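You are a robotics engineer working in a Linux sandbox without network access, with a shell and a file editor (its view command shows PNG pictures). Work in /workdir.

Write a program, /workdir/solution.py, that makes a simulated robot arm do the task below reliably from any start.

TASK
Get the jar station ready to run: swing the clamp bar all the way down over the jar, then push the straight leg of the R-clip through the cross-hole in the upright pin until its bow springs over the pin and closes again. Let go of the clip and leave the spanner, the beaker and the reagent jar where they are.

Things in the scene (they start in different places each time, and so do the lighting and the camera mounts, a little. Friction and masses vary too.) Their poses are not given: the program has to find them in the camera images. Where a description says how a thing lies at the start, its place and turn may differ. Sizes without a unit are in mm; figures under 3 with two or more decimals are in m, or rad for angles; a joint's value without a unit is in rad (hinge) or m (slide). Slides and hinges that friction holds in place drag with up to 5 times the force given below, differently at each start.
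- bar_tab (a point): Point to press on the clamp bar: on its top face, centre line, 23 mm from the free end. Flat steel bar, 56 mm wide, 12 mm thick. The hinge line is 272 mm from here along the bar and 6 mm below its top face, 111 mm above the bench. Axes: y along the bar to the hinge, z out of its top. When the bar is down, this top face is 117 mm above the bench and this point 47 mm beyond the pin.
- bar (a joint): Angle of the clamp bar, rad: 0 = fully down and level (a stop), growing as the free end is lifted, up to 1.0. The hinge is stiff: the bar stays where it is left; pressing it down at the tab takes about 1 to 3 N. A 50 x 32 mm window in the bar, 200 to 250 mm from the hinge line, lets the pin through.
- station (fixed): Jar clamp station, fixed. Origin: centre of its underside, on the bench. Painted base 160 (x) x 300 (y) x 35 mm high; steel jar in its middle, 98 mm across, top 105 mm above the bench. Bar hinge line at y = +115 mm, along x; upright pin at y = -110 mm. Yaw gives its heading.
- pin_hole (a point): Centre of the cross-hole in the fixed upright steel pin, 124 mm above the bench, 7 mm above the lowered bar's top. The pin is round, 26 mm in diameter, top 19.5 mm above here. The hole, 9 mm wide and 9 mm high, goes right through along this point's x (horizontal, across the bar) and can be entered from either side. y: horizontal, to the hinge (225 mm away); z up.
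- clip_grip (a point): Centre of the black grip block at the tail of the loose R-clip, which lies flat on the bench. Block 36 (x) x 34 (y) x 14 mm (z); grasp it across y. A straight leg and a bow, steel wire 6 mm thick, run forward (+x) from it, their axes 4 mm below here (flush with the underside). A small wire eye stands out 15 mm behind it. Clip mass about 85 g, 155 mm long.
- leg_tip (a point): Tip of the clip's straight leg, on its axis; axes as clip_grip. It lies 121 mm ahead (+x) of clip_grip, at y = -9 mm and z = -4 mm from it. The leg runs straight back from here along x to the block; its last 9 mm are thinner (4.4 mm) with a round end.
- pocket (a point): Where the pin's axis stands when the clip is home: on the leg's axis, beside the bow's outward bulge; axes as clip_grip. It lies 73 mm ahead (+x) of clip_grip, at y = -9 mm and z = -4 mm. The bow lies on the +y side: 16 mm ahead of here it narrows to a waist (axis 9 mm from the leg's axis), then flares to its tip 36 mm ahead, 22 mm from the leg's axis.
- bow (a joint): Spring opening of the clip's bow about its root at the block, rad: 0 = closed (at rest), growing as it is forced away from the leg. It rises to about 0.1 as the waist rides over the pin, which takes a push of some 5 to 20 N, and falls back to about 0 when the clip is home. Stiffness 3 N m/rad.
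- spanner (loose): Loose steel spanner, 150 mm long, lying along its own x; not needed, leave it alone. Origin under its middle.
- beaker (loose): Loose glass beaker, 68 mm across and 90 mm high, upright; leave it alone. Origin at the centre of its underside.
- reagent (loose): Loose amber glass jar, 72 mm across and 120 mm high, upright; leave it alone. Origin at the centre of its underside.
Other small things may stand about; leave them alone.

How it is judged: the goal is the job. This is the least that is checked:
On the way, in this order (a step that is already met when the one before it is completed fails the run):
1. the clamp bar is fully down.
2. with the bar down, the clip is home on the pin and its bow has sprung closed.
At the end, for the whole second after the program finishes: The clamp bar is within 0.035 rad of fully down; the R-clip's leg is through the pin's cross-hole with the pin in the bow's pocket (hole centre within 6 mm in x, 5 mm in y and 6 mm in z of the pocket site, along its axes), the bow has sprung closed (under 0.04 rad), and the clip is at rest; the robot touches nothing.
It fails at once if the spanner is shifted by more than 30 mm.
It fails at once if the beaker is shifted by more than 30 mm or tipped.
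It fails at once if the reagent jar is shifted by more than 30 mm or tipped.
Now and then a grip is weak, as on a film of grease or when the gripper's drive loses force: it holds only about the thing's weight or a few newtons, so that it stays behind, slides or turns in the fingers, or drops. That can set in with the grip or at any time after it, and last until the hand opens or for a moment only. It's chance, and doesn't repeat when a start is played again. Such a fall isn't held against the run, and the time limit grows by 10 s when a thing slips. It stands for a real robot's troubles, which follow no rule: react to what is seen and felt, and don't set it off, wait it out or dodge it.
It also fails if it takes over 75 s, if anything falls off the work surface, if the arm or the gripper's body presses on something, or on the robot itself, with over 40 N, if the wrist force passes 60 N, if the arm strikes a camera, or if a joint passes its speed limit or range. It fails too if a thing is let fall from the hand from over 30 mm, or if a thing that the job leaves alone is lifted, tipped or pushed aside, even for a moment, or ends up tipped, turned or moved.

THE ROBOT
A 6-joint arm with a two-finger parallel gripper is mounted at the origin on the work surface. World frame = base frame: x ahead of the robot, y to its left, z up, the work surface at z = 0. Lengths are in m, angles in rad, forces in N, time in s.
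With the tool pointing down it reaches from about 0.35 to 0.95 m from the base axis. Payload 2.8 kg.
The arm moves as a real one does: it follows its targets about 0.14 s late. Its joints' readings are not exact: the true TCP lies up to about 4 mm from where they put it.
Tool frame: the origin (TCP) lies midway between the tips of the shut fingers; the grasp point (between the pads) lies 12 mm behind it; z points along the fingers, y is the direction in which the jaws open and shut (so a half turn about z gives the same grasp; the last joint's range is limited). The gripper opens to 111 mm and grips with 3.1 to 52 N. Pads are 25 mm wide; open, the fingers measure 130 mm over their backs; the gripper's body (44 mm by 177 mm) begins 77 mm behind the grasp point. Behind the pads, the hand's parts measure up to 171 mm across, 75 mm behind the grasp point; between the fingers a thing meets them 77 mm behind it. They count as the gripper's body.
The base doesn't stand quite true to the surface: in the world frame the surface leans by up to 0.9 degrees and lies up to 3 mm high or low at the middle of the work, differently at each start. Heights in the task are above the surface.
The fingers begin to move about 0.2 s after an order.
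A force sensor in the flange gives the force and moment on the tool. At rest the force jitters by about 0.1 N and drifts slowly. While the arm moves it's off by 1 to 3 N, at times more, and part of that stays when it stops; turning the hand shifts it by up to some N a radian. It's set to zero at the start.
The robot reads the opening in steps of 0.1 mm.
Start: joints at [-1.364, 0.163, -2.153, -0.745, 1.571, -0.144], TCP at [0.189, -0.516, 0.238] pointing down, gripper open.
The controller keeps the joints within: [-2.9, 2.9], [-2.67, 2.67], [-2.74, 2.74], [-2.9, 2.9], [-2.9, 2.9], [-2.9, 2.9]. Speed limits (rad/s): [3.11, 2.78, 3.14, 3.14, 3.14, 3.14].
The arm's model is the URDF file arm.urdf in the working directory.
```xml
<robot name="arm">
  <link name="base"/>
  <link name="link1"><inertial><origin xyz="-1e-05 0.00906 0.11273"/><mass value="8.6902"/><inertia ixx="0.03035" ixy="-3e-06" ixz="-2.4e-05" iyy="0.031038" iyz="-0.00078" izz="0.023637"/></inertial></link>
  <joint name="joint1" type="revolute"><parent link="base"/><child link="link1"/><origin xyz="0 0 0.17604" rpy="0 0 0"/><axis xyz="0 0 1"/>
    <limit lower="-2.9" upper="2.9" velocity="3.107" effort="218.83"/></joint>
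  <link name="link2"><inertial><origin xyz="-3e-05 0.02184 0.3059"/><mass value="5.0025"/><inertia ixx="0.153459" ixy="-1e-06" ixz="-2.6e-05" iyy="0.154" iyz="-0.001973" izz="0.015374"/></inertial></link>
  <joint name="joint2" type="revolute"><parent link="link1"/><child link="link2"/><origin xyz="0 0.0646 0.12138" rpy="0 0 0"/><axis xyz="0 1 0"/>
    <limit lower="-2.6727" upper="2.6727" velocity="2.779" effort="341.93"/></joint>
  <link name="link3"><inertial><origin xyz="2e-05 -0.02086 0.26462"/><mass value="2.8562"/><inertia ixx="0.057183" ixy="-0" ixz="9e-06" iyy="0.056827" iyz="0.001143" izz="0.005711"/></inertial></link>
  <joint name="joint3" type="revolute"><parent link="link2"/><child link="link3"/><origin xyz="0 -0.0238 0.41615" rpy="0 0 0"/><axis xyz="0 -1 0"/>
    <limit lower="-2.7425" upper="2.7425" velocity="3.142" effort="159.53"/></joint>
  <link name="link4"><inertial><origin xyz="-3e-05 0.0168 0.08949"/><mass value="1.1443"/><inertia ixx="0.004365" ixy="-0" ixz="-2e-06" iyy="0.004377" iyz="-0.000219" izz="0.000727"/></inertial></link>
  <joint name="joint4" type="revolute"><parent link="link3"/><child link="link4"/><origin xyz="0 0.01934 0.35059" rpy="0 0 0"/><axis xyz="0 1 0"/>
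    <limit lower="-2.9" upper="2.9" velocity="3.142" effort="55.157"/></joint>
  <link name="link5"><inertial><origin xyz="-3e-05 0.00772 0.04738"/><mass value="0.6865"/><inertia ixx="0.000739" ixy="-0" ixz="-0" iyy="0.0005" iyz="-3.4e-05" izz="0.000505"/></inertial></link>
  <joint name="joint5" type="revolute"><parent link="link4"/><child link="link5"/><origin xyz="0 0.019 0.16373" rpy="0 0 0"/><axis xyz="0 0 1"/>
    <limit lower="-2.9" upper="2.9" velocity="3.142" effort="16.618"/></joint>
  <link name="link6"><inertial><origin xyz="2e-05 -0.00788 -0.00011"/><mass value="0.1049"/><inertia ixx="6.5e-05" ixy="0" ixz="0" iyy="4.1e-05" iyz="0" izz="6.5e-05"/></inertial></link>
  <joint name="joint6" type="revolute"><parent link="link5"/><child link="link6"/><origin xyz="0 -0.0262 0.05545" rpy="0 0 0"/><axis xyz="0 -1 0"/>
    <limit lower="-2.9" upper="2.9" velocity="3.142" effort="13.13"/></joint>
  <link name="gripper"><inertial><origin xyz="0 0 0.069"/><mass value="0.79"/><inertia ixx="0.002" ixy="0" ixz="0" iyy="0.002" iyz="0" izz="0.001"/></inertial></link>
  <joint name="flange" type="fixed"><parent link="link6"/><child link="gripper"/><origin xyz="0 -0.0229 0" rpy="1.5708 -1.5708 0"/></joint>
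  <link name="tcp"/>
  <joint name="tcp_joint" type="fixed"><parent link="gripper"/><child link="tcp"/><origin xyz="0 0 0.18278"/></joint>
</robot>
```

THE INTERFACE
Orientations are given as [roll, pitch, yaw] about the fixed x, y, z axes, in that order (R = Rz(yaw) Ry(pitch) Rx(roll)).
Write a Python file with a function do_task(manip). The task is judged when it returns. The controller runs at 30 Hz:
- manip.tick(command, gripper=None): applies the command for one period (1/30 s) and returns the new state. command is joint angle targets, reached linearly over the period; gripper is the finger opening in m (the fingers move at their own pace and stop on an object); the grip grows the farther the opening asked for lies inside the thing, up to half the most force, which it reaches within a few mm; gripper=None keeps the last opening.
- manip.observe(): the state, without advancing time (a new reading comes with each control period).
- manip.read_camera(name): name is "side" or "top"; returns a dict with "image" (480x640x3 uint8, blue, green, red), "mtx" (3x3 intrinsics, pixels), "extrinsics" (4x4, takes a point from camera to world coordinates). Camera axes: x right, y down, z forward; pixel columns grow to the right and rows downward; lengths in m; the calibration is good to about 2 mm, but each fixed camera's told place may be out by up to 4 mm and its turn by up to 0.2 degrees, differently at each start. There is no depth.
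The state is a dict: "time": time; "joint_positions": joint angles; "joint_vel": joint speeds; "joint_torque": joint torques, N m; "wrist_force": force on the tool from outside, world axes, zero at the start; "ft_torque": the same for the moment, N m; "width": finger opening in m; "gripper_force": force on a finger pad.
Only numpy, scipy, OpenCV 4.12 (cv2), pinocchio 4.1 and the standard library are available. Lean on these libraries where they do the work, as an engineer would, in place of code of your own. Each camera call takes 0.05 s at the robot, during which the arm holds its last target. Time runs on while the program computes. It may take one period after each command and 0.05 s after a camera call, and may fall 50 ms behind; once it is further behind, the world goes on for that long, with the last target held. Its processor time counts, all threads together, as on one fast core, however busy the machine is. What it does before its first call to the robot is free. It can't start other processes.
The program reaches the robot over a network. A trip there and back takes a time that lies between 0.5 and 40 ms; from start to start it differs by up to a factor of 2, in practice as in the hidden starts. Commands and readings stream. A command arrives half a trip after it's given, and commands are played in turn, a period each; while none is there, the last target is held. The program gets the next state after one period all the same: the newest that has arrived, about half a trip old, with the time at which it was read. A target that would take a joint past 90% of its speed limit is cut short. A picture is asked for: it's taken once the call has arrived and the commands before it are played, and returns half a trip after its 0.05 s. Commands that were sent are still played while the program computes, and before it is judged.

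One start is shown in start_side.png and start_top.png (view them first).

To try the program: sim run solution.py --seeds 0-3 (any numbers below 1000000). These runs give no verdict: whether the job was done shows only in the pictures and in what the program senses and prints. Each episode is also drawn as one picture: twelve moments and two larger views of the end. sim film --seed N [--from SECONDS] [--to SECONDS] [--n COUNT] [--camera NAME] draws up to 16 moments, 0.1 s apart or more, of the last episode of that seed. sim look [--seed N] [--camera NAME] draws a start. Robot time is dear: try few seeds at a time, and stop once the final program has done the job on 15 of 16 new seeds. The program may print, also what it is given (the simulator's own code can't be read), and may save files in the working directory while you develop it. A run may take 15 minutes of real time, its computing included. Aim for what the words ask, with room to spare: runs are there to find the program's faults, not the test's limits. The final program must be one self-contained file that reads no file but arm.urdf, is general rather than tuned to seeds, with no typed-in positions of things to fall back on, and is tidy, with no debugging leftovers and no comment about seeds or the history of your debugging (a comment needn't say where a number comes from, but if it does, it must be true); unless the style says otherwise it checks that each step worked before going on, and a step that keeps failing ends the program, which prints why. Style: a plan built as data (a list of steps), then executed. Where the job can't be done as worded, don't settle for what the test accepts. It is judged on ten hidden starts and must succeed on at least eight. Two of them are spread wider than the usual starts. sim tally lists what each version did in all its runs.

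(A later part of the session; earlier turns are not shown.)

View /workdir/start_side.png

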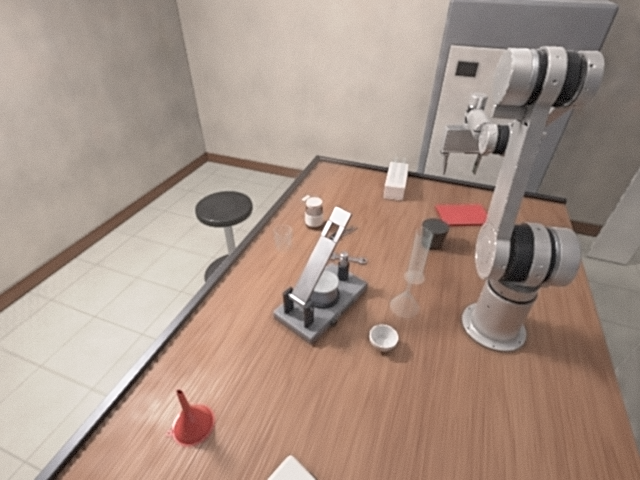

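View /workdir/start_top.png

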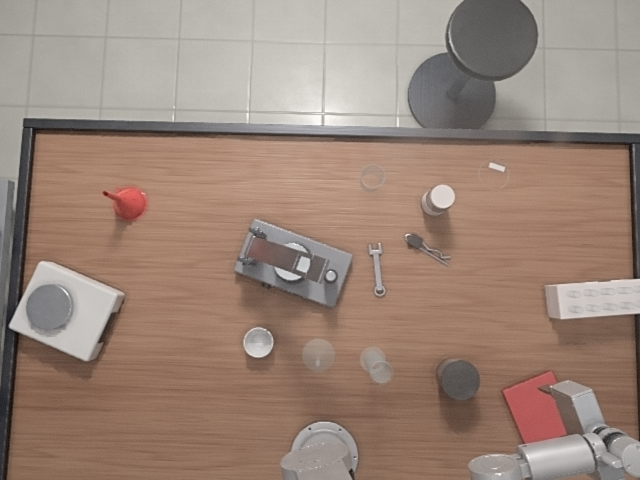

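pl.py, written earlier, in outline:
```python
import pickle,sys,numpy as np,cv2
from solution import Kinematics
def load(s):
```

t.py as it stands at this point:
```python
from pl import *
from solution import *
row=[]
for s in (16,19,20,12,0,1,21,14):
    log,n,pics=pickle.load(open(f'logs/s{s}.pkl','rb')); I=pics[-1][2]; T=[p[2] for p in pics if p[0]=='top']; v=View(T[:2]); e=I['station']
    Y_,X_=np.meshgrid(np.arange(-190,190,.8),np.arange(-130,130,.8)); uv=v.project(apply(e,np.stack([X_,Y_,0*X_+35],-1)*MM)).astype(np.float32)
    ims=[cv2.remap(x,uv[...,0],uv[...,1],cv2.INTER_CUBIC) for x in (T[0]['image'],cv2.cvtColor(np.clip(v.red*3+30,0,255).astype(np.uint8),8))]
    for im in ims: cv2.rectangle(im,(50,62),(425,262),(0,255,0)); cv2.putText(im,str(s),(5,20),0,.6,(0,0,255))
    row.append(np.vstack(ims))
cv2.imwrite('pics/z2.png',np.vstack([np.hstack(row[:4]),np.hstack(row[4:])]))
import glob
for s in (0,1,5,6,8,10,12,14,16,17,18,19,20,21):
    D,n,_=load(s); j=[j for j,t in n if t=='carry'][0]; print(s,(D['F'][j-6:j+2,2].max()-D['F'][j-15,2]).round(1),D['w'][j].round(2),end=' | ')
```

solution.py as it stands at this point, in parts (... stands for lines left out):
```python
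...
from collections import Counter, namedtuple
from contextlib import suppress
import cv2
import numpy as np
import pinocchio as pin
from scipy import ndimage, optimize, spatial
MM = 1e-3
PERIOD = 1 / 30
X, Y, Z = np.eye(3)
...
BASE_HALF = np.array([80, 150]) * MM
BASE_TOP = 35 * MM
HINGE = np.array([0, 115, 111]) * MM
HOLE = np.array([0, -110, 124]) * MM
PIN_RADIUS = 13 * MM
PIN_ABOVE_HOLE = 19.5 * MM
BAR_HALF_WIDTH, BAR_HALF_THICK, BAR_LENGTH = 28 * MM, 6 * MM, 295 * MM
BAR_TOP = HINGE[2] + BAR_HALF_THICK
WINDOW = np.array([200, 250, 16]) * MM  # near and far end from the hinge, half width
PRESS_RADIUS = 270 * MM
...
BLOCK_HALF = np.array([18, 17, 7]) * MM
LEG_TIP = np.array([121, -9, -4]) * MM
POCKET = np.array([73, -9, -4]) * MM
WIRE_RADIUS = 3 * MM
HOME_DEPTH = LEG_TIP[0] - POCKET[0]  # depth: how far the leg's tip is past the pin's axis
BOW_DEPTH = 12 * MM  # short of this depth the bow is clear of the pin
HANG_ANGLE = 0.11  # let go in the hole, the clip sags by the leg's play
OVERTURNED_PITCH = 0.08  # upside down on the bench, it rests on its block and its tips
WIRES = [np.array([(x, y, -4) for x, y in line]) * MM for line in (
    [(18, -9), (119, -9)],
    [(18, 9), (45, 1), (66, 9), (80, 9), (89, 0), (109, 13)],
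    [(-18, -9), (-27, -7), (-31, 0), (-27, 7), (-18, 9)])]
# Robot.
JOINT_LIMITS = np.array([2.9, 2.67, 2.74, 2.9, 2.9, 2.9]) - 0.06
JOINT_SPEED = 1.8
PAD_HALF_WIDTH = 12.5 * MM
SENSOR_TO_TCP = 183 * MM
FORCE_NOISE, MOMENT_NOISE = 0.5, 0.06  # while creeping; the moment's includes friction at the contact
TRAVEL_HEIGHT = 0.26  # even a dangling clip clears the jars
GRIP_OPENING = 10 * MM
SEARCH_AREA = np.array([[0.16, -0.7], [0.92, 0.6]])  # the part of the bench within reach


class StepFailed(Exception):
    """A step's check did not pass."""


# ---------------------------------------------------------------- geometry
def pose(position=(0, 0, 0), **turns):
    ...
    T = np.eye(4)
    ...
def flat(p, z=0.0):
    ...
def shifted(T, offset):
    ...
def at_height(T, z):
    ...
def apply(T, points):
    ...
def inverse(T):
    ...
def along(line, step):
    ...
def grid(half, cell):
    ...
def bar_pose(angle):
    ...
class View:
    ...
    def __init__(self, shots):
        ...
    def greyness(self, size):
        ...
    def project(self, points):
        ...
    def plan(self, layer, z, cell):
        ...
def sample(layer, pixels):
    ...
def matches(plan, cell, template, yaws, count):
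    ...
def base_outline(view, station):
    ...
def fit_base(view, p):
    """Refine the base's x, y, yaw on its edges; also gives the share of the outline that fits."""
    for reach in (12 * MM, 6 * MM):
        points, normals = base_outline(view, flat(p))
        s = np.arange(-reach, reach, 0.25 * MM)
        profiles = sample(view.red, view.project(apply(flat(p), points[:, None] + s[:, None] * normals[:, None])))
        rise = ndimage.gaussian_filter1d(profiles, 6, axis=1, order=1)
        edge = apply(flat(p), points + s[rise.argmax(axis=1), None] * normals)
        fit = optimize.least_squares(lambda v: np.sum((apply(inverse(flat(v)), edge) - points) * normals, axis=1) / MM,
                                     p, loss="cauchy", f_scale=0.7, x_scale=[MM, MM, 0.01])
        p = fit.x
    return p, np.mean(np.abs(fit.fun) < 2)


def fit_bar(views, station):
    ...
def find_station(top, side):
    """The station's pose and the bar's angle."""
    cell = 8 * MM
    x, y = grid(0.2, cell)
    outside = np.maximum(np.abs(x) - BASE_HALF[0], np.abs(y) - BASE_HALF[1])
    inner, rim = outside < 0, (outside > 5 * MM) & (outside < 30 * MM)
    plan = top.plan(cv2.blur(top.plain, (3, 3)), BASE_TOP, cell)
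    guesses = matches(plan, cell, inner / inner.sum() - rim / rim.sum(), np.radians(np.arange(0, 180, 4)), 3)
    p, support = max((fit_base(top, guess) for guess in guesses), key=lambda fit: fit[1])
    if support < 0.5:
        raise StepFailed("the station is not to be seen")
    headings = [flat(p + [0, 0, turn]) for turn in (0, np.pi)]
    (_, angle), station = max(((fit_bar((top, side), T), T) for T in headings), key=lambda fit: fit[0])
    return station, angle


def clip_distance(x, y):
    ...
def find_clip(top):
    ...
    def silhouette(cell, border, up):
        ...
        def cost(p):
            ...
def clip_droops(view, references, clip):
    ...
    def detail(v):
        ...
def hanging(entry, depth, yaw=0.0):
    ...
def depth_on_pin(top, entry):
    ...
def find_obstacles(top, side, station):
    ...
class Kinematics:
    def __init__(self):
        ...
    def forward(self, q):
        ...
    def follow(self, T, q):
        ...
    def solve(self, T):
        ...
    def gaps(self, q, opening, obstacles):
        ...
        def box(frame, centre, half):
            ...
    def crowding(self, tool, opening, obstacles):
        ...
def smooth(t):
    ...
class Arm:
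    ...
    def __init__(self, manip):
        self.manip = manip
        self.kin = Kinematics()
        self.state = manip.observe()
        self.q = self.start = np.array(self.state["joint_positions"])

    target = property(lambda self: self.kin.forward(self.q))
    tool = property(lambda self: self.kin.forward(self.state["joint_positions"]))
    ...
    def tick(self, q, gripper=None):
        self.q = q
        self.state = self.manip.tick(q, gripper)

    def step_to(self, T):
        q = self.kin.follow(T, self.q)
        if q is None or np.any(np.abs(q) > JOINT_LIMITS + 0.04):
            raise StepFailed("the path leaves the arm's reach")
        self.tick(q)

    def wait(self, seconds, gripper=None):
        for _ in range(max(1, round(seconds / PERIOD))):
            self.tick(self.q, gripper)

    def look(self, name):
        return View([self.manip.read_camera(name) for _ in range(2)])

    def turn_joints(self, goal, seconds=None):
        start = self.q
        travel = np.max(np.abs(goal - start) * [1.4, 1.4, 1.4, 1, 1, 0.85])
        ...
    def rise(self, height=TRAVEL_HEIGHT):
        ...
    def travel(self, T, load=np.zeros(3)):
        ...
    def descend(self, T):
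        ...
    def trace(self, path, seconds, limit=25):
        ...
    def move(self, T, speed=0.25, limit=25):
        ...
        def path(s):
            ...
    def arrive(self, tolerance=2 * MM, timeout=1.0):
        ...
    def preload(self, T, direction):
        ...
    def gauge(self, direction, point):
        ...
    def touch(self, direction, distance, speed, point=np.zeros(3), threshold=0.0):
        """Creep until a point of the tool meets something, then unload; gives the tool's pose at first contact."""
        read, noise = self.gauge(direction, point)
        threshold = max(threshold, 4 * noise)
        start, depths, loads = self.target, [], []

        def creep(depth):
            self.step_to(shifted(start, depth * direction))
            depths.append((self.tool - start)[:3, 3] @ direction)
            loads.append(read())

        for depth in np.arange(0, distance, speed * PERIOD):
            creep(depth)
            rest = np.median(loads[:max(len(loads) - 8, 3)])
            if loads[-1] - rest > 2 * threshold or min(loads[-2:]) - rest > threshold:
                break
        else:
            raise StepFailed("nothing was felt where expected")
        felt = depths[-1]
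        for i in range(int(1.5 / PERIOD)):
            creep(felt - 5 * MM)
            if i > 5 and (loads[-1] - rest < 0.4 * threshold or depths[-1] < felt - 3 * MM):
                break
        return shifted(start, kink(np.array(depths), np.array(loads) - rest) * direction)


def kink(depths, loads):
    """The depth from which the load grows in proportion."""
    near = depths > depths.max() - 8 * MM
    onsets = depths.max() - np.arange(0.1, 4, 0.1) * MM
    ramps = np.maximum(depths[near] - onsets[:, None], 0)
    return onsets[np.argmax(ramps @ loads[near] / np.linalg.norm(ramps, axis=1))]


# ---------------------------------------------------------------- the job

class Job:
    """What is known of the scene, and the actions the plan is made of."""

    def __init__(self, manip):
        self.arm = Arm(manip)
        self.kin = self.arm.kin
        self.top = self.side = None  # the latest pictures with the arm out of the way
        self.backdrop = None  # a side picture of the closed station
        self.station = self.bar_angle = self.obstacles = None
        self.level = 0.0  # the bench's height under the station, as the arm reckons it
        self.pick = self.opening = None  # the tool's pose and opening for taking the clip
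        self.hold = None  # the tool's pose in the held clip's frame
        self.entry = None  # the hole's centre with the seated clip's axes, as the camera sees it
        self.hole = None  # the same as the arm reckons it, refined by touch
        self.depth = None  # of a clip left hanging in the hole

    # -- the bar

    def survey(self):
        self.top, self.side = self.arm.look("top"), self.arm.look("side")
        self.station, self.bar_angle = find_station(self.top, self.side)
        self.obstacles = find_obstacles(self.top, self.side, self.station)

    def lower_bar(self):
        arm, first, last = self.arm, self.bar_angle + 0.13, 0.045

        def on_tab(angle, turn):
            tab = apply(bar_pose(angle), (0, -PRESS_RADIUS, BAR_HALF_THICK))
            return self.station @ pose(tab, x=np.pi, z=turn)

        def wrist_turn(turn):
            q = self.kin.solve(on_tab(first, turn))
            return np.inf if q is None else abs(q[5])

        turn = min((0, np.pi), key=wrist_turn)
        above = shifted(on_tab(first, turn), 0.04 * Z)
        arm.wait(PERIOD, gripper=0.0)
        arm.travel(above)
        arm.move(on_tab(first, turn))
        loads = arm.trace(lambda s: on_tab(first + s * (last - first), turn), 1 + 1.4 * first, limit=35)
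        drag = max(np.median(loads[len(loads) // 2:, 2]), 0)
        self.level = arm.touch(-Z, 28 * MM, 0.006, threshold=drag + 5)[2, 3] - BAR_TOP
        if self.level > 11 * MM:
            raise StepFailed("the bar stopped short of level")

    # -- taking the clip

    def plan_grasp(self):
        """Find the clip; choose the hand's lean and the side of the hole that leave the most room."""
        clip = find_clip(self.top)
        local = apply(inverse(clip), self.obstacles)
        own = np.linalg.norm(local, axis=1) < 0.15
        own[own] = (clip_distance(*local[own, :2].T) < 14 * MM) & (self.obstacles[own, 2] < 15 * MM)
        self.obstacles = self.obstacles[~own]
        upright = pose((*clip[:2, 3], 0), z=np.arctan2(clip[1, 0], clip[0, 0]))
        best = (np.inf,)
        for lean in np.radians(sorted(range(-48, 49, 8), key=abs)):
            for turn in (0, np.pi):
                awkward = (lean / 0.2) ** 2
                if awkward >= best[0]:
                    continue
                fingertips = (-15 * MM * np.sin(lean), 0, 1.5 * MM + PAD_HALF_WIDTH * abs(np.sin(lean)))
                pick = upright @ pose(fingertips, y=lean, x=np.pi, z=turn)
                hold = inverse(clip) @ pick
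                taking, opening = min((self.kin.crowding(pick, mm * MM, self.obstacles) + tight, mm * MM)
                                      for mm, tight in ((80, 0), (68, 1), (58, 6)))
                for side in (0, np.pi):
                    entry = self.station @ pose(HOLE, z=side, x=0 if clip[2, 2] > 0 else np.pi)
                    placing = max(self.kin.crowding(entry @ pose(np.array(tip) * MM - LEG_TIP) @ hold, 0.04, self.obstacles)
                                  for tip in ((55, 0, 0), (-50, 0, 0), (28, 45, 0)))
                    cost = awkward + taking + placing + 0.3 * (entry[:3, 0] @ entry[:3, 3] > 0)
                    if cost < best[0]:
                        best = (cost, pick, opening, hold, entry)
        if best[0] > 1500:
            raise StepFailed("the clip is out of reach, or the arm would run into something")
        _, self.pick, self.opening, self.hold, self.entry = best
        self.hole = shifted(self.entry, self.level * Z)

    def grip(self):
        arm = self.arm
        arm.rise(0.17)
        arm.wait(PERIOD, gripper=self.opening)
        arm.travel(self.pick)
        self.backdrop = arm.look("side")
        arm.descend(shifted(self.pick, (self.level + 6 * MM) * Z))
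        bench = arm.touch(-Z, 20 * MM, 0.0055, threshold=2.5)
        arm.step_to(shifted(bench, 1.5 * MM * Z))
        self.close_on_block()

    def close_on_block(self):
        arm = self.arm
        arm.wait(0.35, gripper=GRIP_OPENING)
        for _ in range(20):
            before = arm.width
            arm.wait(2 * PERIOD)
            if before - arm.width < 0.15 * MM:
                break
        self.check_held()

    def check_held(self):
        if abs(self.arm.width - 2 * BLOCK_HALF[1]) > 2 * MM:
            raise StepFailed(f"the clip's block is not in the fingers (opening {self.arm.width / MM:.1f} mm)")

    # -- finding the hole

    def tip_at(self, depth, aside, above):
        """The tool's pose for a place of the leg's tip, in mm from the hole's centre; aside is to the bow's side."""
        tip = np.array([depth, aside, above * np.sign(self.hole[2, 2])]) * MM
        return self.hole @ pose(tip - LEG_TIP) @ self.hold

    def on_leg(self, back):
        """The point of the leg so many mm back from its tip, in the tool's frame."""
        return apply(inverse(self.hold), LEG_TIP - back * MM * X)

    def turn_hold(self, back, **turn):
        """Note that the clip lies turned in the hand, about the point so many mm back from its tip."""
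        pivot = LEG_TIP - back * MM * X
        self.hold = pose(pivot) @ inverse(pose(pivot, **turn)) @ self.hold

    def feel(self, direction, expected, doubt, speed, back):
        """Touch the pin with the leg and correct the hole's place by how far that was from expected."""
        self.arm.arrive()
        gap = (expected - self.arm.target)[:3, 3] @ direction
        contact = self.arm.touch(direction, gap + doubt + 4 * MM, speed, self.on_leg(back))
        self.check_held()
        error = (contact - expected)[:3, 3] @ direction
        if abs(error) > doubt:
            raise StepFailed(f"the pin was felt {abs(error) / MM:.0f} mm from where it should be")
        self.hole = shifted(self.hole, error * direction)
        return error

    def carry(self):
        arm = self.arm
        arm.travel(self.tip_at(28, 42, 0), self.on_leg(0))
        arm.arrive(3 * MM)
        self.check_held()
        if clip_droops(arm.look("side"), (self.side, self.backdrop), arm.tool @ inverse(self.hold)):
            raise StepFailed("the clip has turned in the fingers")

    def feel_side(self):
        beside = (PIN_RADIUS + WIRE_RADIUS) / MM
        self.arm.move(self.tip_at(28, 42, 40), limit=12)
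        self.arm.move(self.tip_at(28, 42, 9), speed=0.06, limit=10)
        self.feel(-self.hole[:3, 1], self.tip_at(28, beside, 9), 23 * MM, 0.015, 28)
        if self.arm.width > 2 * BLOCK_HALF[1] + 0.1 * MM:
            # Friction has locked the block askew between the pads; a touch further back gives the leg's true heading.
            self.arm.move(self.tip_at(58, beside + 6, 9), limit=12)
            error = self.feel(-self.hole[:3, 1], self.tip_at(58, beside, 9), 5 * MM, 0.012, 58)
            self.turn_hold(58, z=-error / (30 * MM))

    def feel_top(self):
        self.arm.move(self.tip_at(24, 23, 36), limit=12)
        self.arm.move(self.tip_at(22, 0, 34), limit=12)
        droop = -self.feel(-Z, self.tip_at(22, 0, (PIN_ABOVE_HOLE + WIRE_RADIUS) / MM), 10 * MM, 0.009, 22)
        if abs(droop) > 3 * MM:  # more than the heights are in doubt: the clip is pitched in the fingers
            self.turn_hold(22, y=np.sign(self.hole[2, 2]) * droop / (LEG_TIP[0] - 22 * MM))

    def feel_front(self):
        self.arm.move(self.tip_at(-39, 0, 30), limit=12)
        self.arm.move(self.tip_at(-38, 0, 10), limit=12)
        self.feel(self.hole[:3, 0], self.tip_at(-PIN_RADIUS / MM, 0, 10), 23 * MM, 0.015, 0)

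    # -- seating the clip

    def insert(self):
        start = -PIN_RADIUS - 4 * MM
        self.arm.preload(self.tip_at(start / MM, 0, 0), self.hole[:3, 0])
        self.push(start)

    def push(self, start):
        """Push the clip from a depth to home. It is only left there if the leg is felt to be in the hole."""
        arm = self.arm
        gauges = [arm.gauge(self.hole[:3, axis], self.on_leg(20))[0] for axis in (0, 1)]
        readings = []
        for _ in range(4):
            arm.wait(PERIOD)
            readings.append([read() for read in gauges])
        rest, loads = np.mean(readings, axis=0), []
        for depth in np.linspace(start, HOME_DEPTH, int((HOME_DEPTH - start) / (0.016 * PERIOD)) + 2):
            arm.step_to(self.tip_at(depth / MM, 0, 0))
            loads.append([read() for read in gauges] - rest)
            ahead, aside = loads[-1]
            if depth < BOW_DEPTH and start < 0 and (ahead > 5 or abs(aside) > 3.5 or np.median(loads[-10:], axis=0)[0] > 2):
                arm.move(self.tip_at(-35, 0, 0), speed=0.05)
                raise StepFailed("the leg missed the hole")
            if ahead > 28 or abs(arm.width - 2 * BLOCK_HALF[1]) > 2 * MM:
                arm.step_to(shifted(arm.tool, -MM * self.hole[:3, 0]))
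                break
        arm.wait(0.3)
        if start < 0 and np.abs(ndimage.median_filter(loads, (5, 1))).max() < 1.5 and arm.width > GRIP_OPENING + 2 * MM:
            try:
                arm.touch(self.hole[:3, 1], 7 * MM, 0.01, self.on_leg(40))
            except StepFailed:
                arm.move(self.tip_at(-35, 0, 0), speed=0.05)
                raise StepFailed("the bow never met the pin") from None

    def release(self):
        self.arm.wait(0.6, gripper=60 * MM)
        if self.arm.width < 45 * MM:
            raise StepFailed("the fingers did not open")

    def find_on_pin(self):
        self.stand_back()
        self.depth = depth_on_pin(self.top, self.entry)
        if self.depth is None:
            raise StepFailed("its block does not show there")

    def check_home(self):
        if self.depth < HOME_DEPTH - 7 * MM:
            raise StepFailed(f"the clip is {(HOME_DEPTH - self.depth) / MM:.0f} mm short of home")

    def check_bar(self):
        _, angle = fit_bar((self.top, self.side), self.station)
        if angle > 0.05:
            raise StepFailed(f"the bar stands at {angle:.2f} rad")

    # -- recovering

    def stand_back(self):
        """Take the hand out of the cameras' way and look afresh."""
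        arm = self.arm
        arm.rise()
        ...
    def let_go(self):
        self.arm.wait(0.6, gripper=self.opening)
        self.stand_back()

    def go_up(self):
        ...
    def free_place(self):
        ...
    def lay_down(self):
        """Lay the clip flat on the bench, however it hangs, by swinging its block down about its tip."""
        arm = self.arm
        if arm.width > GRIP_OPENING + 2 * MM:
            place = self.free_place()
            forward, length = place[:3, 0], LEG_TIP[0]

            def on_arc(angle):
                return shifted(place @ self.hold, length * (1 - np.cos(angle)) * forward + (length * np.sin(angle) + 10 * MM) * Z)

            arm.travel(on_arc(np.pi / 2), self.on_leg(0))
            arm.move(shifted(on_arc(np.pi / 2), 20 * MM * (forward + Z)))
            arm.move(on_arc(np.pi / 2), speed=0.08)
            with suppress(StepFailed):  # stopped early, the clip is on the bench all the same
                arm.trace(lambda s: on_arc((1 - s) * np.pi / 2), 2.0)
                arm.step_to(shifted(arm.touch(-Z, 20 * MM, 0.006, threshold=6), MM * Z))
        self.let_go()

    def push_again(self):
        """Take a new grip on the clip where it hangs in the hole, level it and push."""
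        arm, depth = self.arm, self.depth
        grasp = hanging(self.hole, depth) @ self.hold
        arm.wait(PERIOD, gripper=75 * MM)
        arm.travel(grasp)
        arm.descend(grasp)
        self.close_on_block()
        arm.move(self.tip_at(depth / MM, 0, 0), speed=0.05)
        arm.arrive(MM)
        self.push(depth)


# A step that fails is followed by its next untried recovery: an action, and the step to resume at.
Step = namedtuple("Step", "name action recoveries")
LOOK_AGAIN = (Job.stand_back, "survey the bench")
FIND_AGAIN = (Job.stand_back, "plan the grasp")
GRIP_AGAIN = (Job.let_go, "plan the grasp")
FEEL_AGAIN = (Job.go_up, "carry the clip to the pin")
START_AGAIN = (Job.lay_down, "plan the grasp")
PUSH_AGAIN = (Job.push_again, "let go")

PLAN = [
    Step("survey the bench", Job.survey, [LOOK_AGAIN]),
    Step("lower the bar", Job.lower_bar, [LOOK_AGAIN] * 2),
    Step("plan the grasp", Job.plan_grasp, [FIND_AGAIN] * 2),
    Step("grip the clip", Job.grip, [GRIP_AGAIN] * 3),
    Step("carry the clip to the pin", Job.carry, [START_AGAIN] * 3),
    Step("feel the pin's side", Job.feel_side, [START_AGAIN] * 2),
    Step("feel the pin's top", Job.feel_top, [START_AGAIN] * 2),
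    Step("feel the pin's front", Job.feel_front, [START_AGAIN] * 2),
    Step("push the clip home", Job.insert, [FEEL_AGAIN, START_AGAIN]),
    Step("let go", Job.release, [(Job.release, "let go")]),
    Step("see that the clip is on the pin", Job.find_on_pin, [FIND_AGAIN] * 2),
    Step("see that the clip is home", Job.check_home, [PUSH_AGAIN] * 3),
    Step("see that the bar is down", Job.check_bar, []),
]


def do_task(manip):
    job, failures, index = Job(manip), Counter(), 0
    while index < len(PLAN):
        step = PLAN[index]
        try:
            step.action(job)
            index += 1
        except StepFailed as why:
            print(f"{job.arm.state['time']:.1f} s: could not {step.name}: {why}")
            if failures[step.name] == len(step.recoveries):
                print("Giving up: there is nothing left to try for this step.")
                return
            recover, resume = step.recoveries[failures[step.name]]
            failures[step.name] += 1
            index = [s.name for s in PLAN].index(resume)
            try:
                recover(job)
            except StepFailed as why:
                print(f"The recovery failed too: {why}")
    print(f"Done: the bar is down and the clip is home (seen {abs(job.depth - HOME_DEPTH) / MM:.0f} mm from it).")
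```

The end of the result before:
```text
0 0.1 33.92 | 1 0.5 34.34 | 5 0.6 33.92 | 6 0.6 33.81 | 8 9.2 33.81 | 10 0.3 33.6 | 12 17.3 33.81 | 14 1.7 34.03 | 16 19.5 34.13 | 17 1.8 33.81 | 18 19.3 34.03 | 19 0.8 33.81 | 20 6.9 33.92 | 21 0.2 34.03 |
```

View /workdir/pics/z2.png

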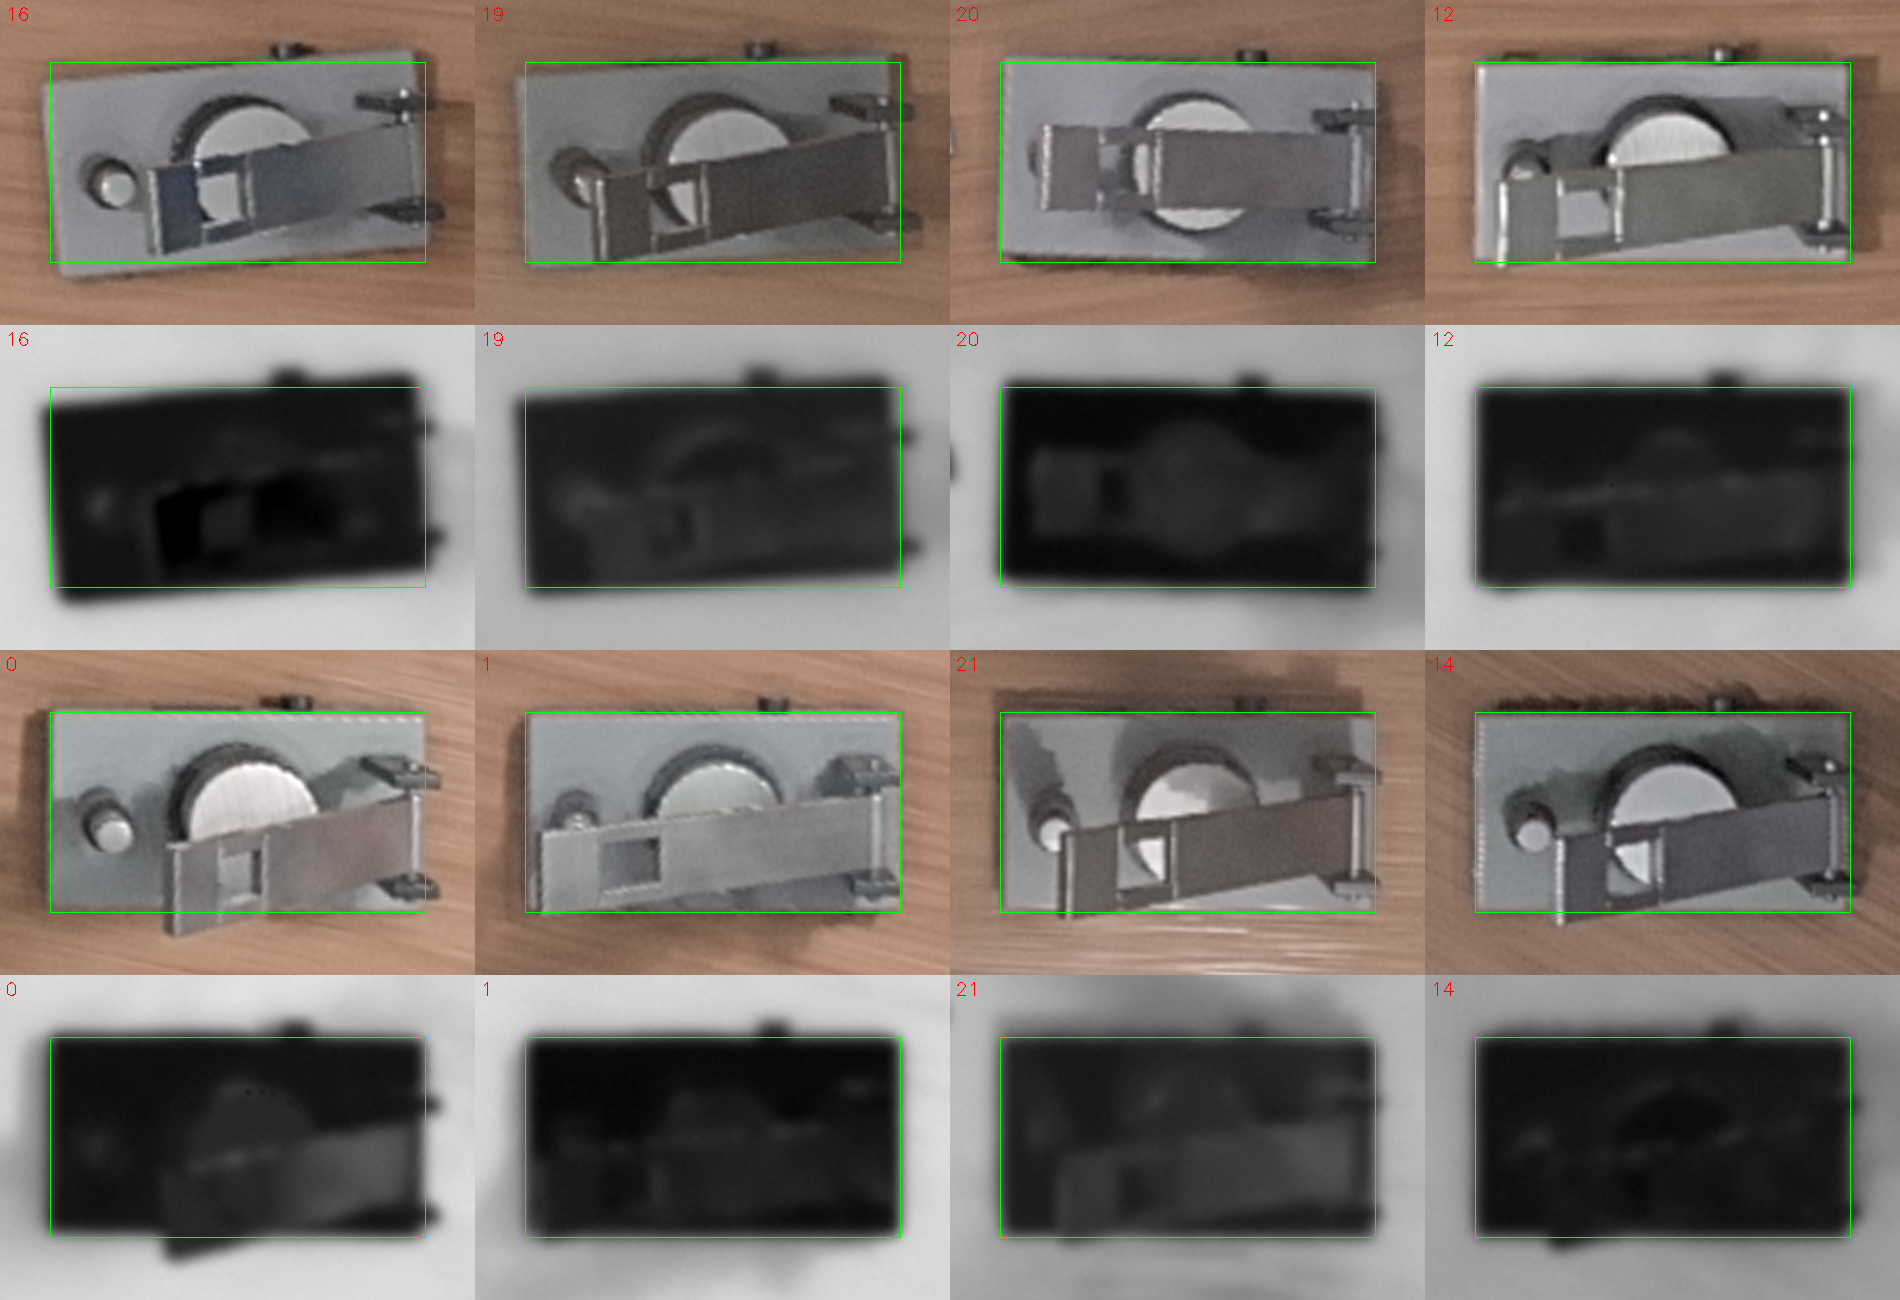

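```bash
cd /workdir; python3 - <<'E'
s=open('solution.py').read()
def rep(a,b):
    global s
    assert s.count(a)==1,(a,s.count(a)); s=s.replace(a,b)
def between(a,b,new):
    global s
    i=s.index(a); j=s.index(b,i); s=s[:i]+new+s[j:]
rep('''    for reach in (12 * MM, 6 * MM):
        points, normals = base_outline(view, flat(p))
        s = np.arange(-reach, reach, 0.25 * MM)
''','''    s = np.arange(-20, 20, 0.25) * MM
    for _ in range(3):
        points, normals = base_outline(view, flat(p))
''')
rep('''    guesses = matches(plan, cell, inner / inner.sum() - rim / rim.sum(), np.radians(np.arange(0, 180, 4)), 3)
''','''    guesses = matches(plan, cell, inner / inner.sum() - rim / rim.sum(), np.radians(np.arange(0, 180, 4)), 2)
''')
# grip watch
rep('''        self.q = self.start = np.array(self.state["joint_positions"])
''','''        self.q = self.start = np.array(self.state["joint_positions"])
        self.holding = False  # while set, a loss of pad force interrupts whatever the arm is doing
        self.weak_ticks = 0
''')
rep('''        self.state = self.manip.tick(q, gripper)
''','''        self.state = self.manip.tick(q, gripper)
        self.weak_ticks = self.weak_ticks + 1 if self.holding and self.state["gripper_force"] < WEAK_GRIP else 0
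        if self.weak_ticks == 3:
            self.holding = False
            raise StepFailed("the grip on the clip has gone weak")
''')
rep("GRIP_OPENING = 10 * MM\n","GRIP_OPENING = 10 * MM\nWEAK_GRIP = 13.0  # half the pad force of a sound grip\n")
rep('''    def look(self, name):''','''    def stop(self):
        """Give up what is left of the way to the target."""
        self.tick(np.array(self.state["joint_positions"]))

    def open(self, opening):
        self.holding = False
        self.wait(0.6, opening)

    def look(self, name):''')
rep('''"""Creep until a point of the tool meets something, then unload; gives the tool's pose at first contact."""''',
'''"""Creep until a point of the tool meets something, then unload; gives the tool's pose as they part.

        Parting is measured, not meeting, because the contact may shift a held thing in the fingers.
        """''')
rep('''        felt = depths[-1]
''','''        felt, turning = depths[-1], len(depths)
''')
rep('''        return shifted(start, kink(np.array(depths), np.array(loads) - rest) * direction)''','''        deepest = turning + np.argmax(depths[turning:])
        return shifted(start, kink(np.array(depths[deepest:]), np.array(loads[deepest:]) - rest) * direction)''')
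rep('''    near = depths > depths.max() - 8 * MM
    onsets = depths.max() - np.arange(0.1, 4, 0.1) * MM
    ramps = np.maximum(depths[near] - onsets[:, None], 0)
    return onsets[np.argmax(ramps @ loads[near] / np.linalg.norm(ramps, axis=1))]''','''    onsets = depths.max() - np.arange(0.1 * MM, np.ptp(depths) + 0.5 * MM, 0.1 * MM)
    ramps = np.maximum(depths - onsets[:, None], 0)
    return onsets[np.argmax(ramps @ loads / np.linalg.norm(ramps, axis=1))]''')
between("    def grip(self):","    def check_held",'''    def reach_clip(self):
        """Lower the open fingers around the block until they feel the bench."""
        arm = self.arm
        arm.rise(0.17)
        arm.wait(PERIOD, gripper=self.opening)
        arm.travel(self.pick)
        self.backdrop = arm.look("side")
        arm.descend(shifted(self.pick, (self.level + 6 * MM) * Z))
        self.grasp = shifted(arm.touch(-Z, 20 * MM, 0.0055, threshold=2.5), 1.5 * MM * Z)
        arm.step_to(self.grasp)

    def grip(self):
        arm = self.arm
        arm.wait(0.3, gripper=GRIP_OPENING)
        arm.stop()  # a joint breaking free now would force the gripped block onto what it rests on
        for _ in range(20):
            before = arm.width
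            arm.wait(2 * PERIOD)
            if before - arm.width < 0.15 * MM:
                break
        self.check_held()
        arm.holding = True

    def lift(self):
        """Lift only a little at first, so that a clip that slips has not far to go."""
        self.arm.move(shifted(self.grasp, 25 * MM * Z), limit=45)
        self.arm.wait(0.1)
        self.check_held()

''')
rep("        self.hold = None  #","        self.grasp = None  # the same pose at the height the bench was felt\n        self.hold = None  #")
between("    def feel(self, direction","    # -- seating",'''    def feel(self, direction, expected, doubt, speed, back, threshold=0.0):
        """Touch the pin with the leg and correct the hole's place by how far that was from expected."""
        self.arm.arrive()
        gap = (expected - self.arm.target)[:3, 3] @ direction
        contact = self.arm.touch(direction, gap + doubt + 4 * MM, speed, self.on_leg(back), threshold)
        self.check_held()
        error = (contact - expected)[:3, 3] @ direction
        if abs(error) > doubt:
            raise StepFailed(f"the pin was felt {abs(error) / MM:.0f} mm from where it should be")
        self.hole = shifted(self.hole, error * direction)
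        return error

    def carry(self):
        arm = self.arm
        arm.travel(self.tip_at(24, -6, 0), self.on_leg(0))
        arm.arrive(3 * MM)
        self.check_held()
        if clip_droops(arm.look("side"), (self.side, self.backdrop), arm.tool @ inverse(self.hold)):
            raise StepFailed("the clip has turned in the fingers")

    def feel_top(self):
        """This touch comes first and is firm, since it also settles a block that sits askew between the pads."""
        self.arm.move(self.tip_at(24, -6, 55), limit=12)
        self.arm.move(self.tip_at(24, -6, 33), speed=0.05, limit=10)
        resting = self.tip_at(24, -6, (PIN_ABOVE_HOLE + WIRE_RADIUS) / MM)
        droop = -self.feel(-Z, resting, 14 * MM, 0.009, 24, threshold=2.2)
        # The bar's stop already gave the pin's height, so the difference is the clip's pitch in the fingers.
        pivot = LEG_TIP - 24 * MM * X
        pitch = np.sign(self.hole[2, 2]) * droop / pivot[0]
        self.hold = pose(pivot) @ inverse(pose(pivot, y=pitch)) @ self.hold

    def feel_side(self):
        self.arm.move(self.tip_at(24, -6, 31), limit=12)
        self.arm.move(self.tip_at(26, 40, 31), limit=12)
        self.arm.move(self.tip_at(26, 40, 10), limit=12)
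        self.feel(-self.hole[:3, 1], self.tip_at(26, (PIN_RADIUS + WIRE_RADIUS) / MM, 10), 21 * MM, 0.014, 26)

    def feel_front(self):
        self.arm.move(self.tip_at(26, 22, 10), limit=12)
        self.arm.move(self.tip_at(-36, 22, 11), limit=12)
        self.arm.move(self.tip_at(-36, 0, 11), limit=12)
        self.feel(self.hole[:3, 0], self.tip_at(-PIN_RADIUS / MM, 0, 11), 21 * MM, 0.015, 0)

''')
between("    def turn_hold","    def feel(self","")
between("    def push(self, start)","    # -- recovering",'''    def push(self, start):
        """Push the clip from a depth to home. It is only left there if the leg is felt to be in the hole."""
        arm = self.arm
        gauges = [arm.gauge(self.hole[:3, axis], self.on_leg(20))[0] for axis in (0, 1)]
        readings = []
        for _ in range(4):
            arm.wait(PERIOD)
            readings.append([read() for read in gauges])
        rest, loads = np.mean(readings, axis=0), []
        for depth in np.linspace(start, HOME_DEPTH, int((HOME_DEPTH - start) / (0.016 * PERIOD)) + 2):
            arm.step_to(self.tip_at(depth / MM, 0, 0))
            loads.append([read() for read in gauges] - rest)
            ahead, aside = loads[-1]
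            if start < 0 and depth < BOW_DEPTH and (ahead > 7 or abs(aside) > 9 or np.median(loads[-16:], axis=0)[0] > 3):
                self.withdraw("the leg missed the hole")
            # From here on the hole carries the clip, so a grip that fails only ends the push.
            arm.holding = arm.holding and depth < BOW_DEPTH
            if ahead > 28 or arm.state["gripper_force"] < WEAK_GRIP and depth > BOW_DEPTH:
                arm.stop()
                return
        arm.wait(0.3)
        if start < 0 and np.abs(ndimage.median_filter(loads, (5, 1))).max() < 1.5:
            try:
                arm.touch(self.hole[:3, 1], 7 * MM, 0.01, self.on_leg(40))
            except StepFailed:
                self.withdraw("the bow never met the pin")

    def withdraw(self, why):
        self.arm.move(self.tip_at(-35, 0, 0), speed=0.05)
        raise StepFailed(why)

    def release(self):
        self.arm.open(60 * MM)
        if self.arm.width < 45 * MM:
            raise StepFailed("the fingers did not open")

    def find_on_pin(self):
        self.stand_back()
        self.depth = depth_on_pin(self.top, self.entry)
        if self.depth is None:
            raise StepFailed("its block does not show there")

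    def check_home(self):
        if self.depth < HOME_DEPTH - 7 * MM:
            raise StepFailed(f"it is {(HOME_DEPTH - self.depth) / MM:.0f} mm short")

''')
rep('''        self.arm.wait(0.6, gripper=self.opening)
        self.stand_back()
''','''        self.arm.open(self.opening)
        self.stand_back()

    def put_back(self):
        """Let go of a clip that has hardly left the bench, and bring the fingers down around it again."""
        self.arm.holding = False
        self.arm.move(shifted(self.grasp, 6 * MM * Z), speed=0.04)
        self.arm.open(self.opening)
        self.grasp = shifted(self.arm.touch(-Z, 12 * MM, 0.0055, threshold=2.5), 1.5 * MM * Z)
        self.arm.step_to(self.grasp)
''')
rep('''        if arm.width > GRIP_OPENING + 2 * MM:
            place = self.free_place()''','''        arm.holding = False
        arm.stop()
        arm.rise()
        if arm.width > GRIP_OPENING + 2 * MM:
            place = self.free_place()''')
rep("        self.close_on_block()\n        arm.move(self.tip_at(depth","        self.grip()\n        arm.holding = False\n        arm.move(self.tip_at(depth")
between("LOOK_AGAIN =","def do_task",'''LOOK_AGAIN = (Job.stand_back, "survey the bench")
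FIND_AGAIN = (Job.stand_back, "plan the grasp")
REACH_AGAIN = (Job.let_go, "plan the grasp")
GRIP_AGAIN = (Job.put_back, "grip the clip")
FEEL_AGAIN = (Job.go_up, "carry the clip to the pin")
START_AGAIN = (Job.lay_down, "plan the grasp")
PUSH_AGAIN = (Job.push_again, "let go")

PLAN = [
    Step("survey the bench", Job.survey, [LOOK_AGAIN]),
    Step("lower the bar", Job.lower_bar, [LOOK_AGAIN] * 2),
    Step("plan the grasp", Job.plan_grasp, [FIND_AGAIN] * 2),
    Step("reach the clip", Job.reach_clip, [REACH_AGAIN] * 2),
    Step("grip the clip", Job.grip, [REACH_AGAIN] * 3),
    Step("lift the clip", Job.lift, [GRIP_AGAIN] * 3),
    Step("carry the clip to the pin", Job.carry, [START_AGAIN] * 3),
    Step("feel the pin's top", Job.feel_top, [START_AGAIN] * 2),
    Step("feel the pin's side", Job.feel_side, [START_AGAIN] * 2),
    Step("feel the pin's front", Job.feel_front, [START_AGAIN] * 2),
    Step("push the clip home", Job.insert, [FEEL_AGAIN, START_AGAIN, FEEL_AGAIN]),
    Step("let go", Job.release, [(Job.release, "let go")]),
    Step("see the clip on the pin", Job.find_on_pin, [FIND_AGAIN] * 2),
    Step("confirm that the clip is home", Job.check_home, [PUSH_AGAIN] * 3),
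]


''')
rep("((55, 0, 0), (-50, 0, 0), (28, 45, 0))","((55, 0, 0), (-50, 10, 0), (26, 45, 0))")
open('solution.py','w').write(s)
E
cat > t.py <<'E'
from pl import *
from solution import *
import glob
yaw=lambda T:np.degrees(np.arctan2(T[1,0],T[0,0]))
for s in (0,1,5,6,8,10,12,14,16,17,18,19,20,21):
    log,n,pics=pickle.load(open(f'logs/s{s}.pkl','rb')); I=pics[-1][2]; T=[p[2] for p in pics if p[0]=='top']; S=[p[2] for p in pics if p[0]=='side']
    a,an=find_station(View(T[:2]),View(S[:2])); b,bn=find_station(View(T[-2:]),View(S[-2:])); e=a@inverse(I['station'])@I['entry']
    sup=fit_base(View(T[:2]),np.r_[a[:2,3],np.radians(yaw(a))])[1]
    print(s,'old-new',((I['station']-a)[:2,3]/MM).round(1),'%.1f'%(yaw(I['station'])-yaw(a)),'end-new',((b-a)[:2,3]/MM).round(1),'%.1f'%(yaw(b)-yaw(a)),'bar %.2f %.2f sup %.2f'%(an,bn,sup),'depth',depth_on_pin(View(T[-2:]),e))
E
python3 t.py
```

```text
0 old-new [0.  0.1] 0.0 end-new [-0.3 -0.6] -0.1 bar 0.70 -0.02 sup 0.67 depth 0.051000000000000004
1 old-new [-0. -0.] 0.0 end-new [-0.1 -0.1] -0.1 bar 0.59 0.01 sup 0.94 depth 0.05
5 old-new [0.1 0.3] -0.8 end-new [0.2 0.2] 0.0 bar 0.48 -0.02 sup 0.76 depth 0.049
6 old-new [0. 0.] 0.0 end-new [ 0.  -1.9] -0.0 bar 0.85 0.01 sup 0.90 depth 0.05
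8 old-new [-0.  0.] -0.0 end-new [-0.4 -0.2] -0.2 bar 0.82 0.01 sup 0.94 depth 0.048
10 old-new [ 0. -0.] -0.0 end-new [-0.2 -0.2] 0.0 bar 0.65 0.01 sup 0.95 depth 0.051000000000000004
12 old-new [0.1 0. ] 0.0 end-new [-0.5  0.1] -0.3 bar 0.59 0.02 sup 0.80 depth 0.044
14 old-new [0.1 0. ] 0.2 end-new [-0.1 -0.3] -0.2 bar 0.71 -0.01 sup 0.76 depth 0.049
16 old-new [-0.7 -0.5] -5.3 end-new [ 0.1 -0.4] -0.0 bar 0.72 -0.02 sup 0.91 depth 0.057
17 old-new [-0.2  0.2] -3.2 end-new [-0.1  0.2] -0.0 bar 0.54 0.03 sup 0.91 depth 0.049
18 old-new [ 0.2 -0.6] -1.6 end-new [-0.3 -2.6] -0.0 bar 0.82 -0.02 sup 0.82 depth 0.048
19 old-new [1.3 0.3] -3.6 end-new [-0.1 -0.4] 0.0 bar 0.56 0.01 sup 0.66 depth 0.05
20 old-new [0.8 0. ] 2.1 end-new [-0. -0.] -0.1 bar 0.59 0.01 sup 0.91 depth 0.049
21 old-new [-0. -0.] -0.1 end-new [-0.7  0.2] -0.4 bar 0.72 -0.02 sup 0.76 depth 0.048
```

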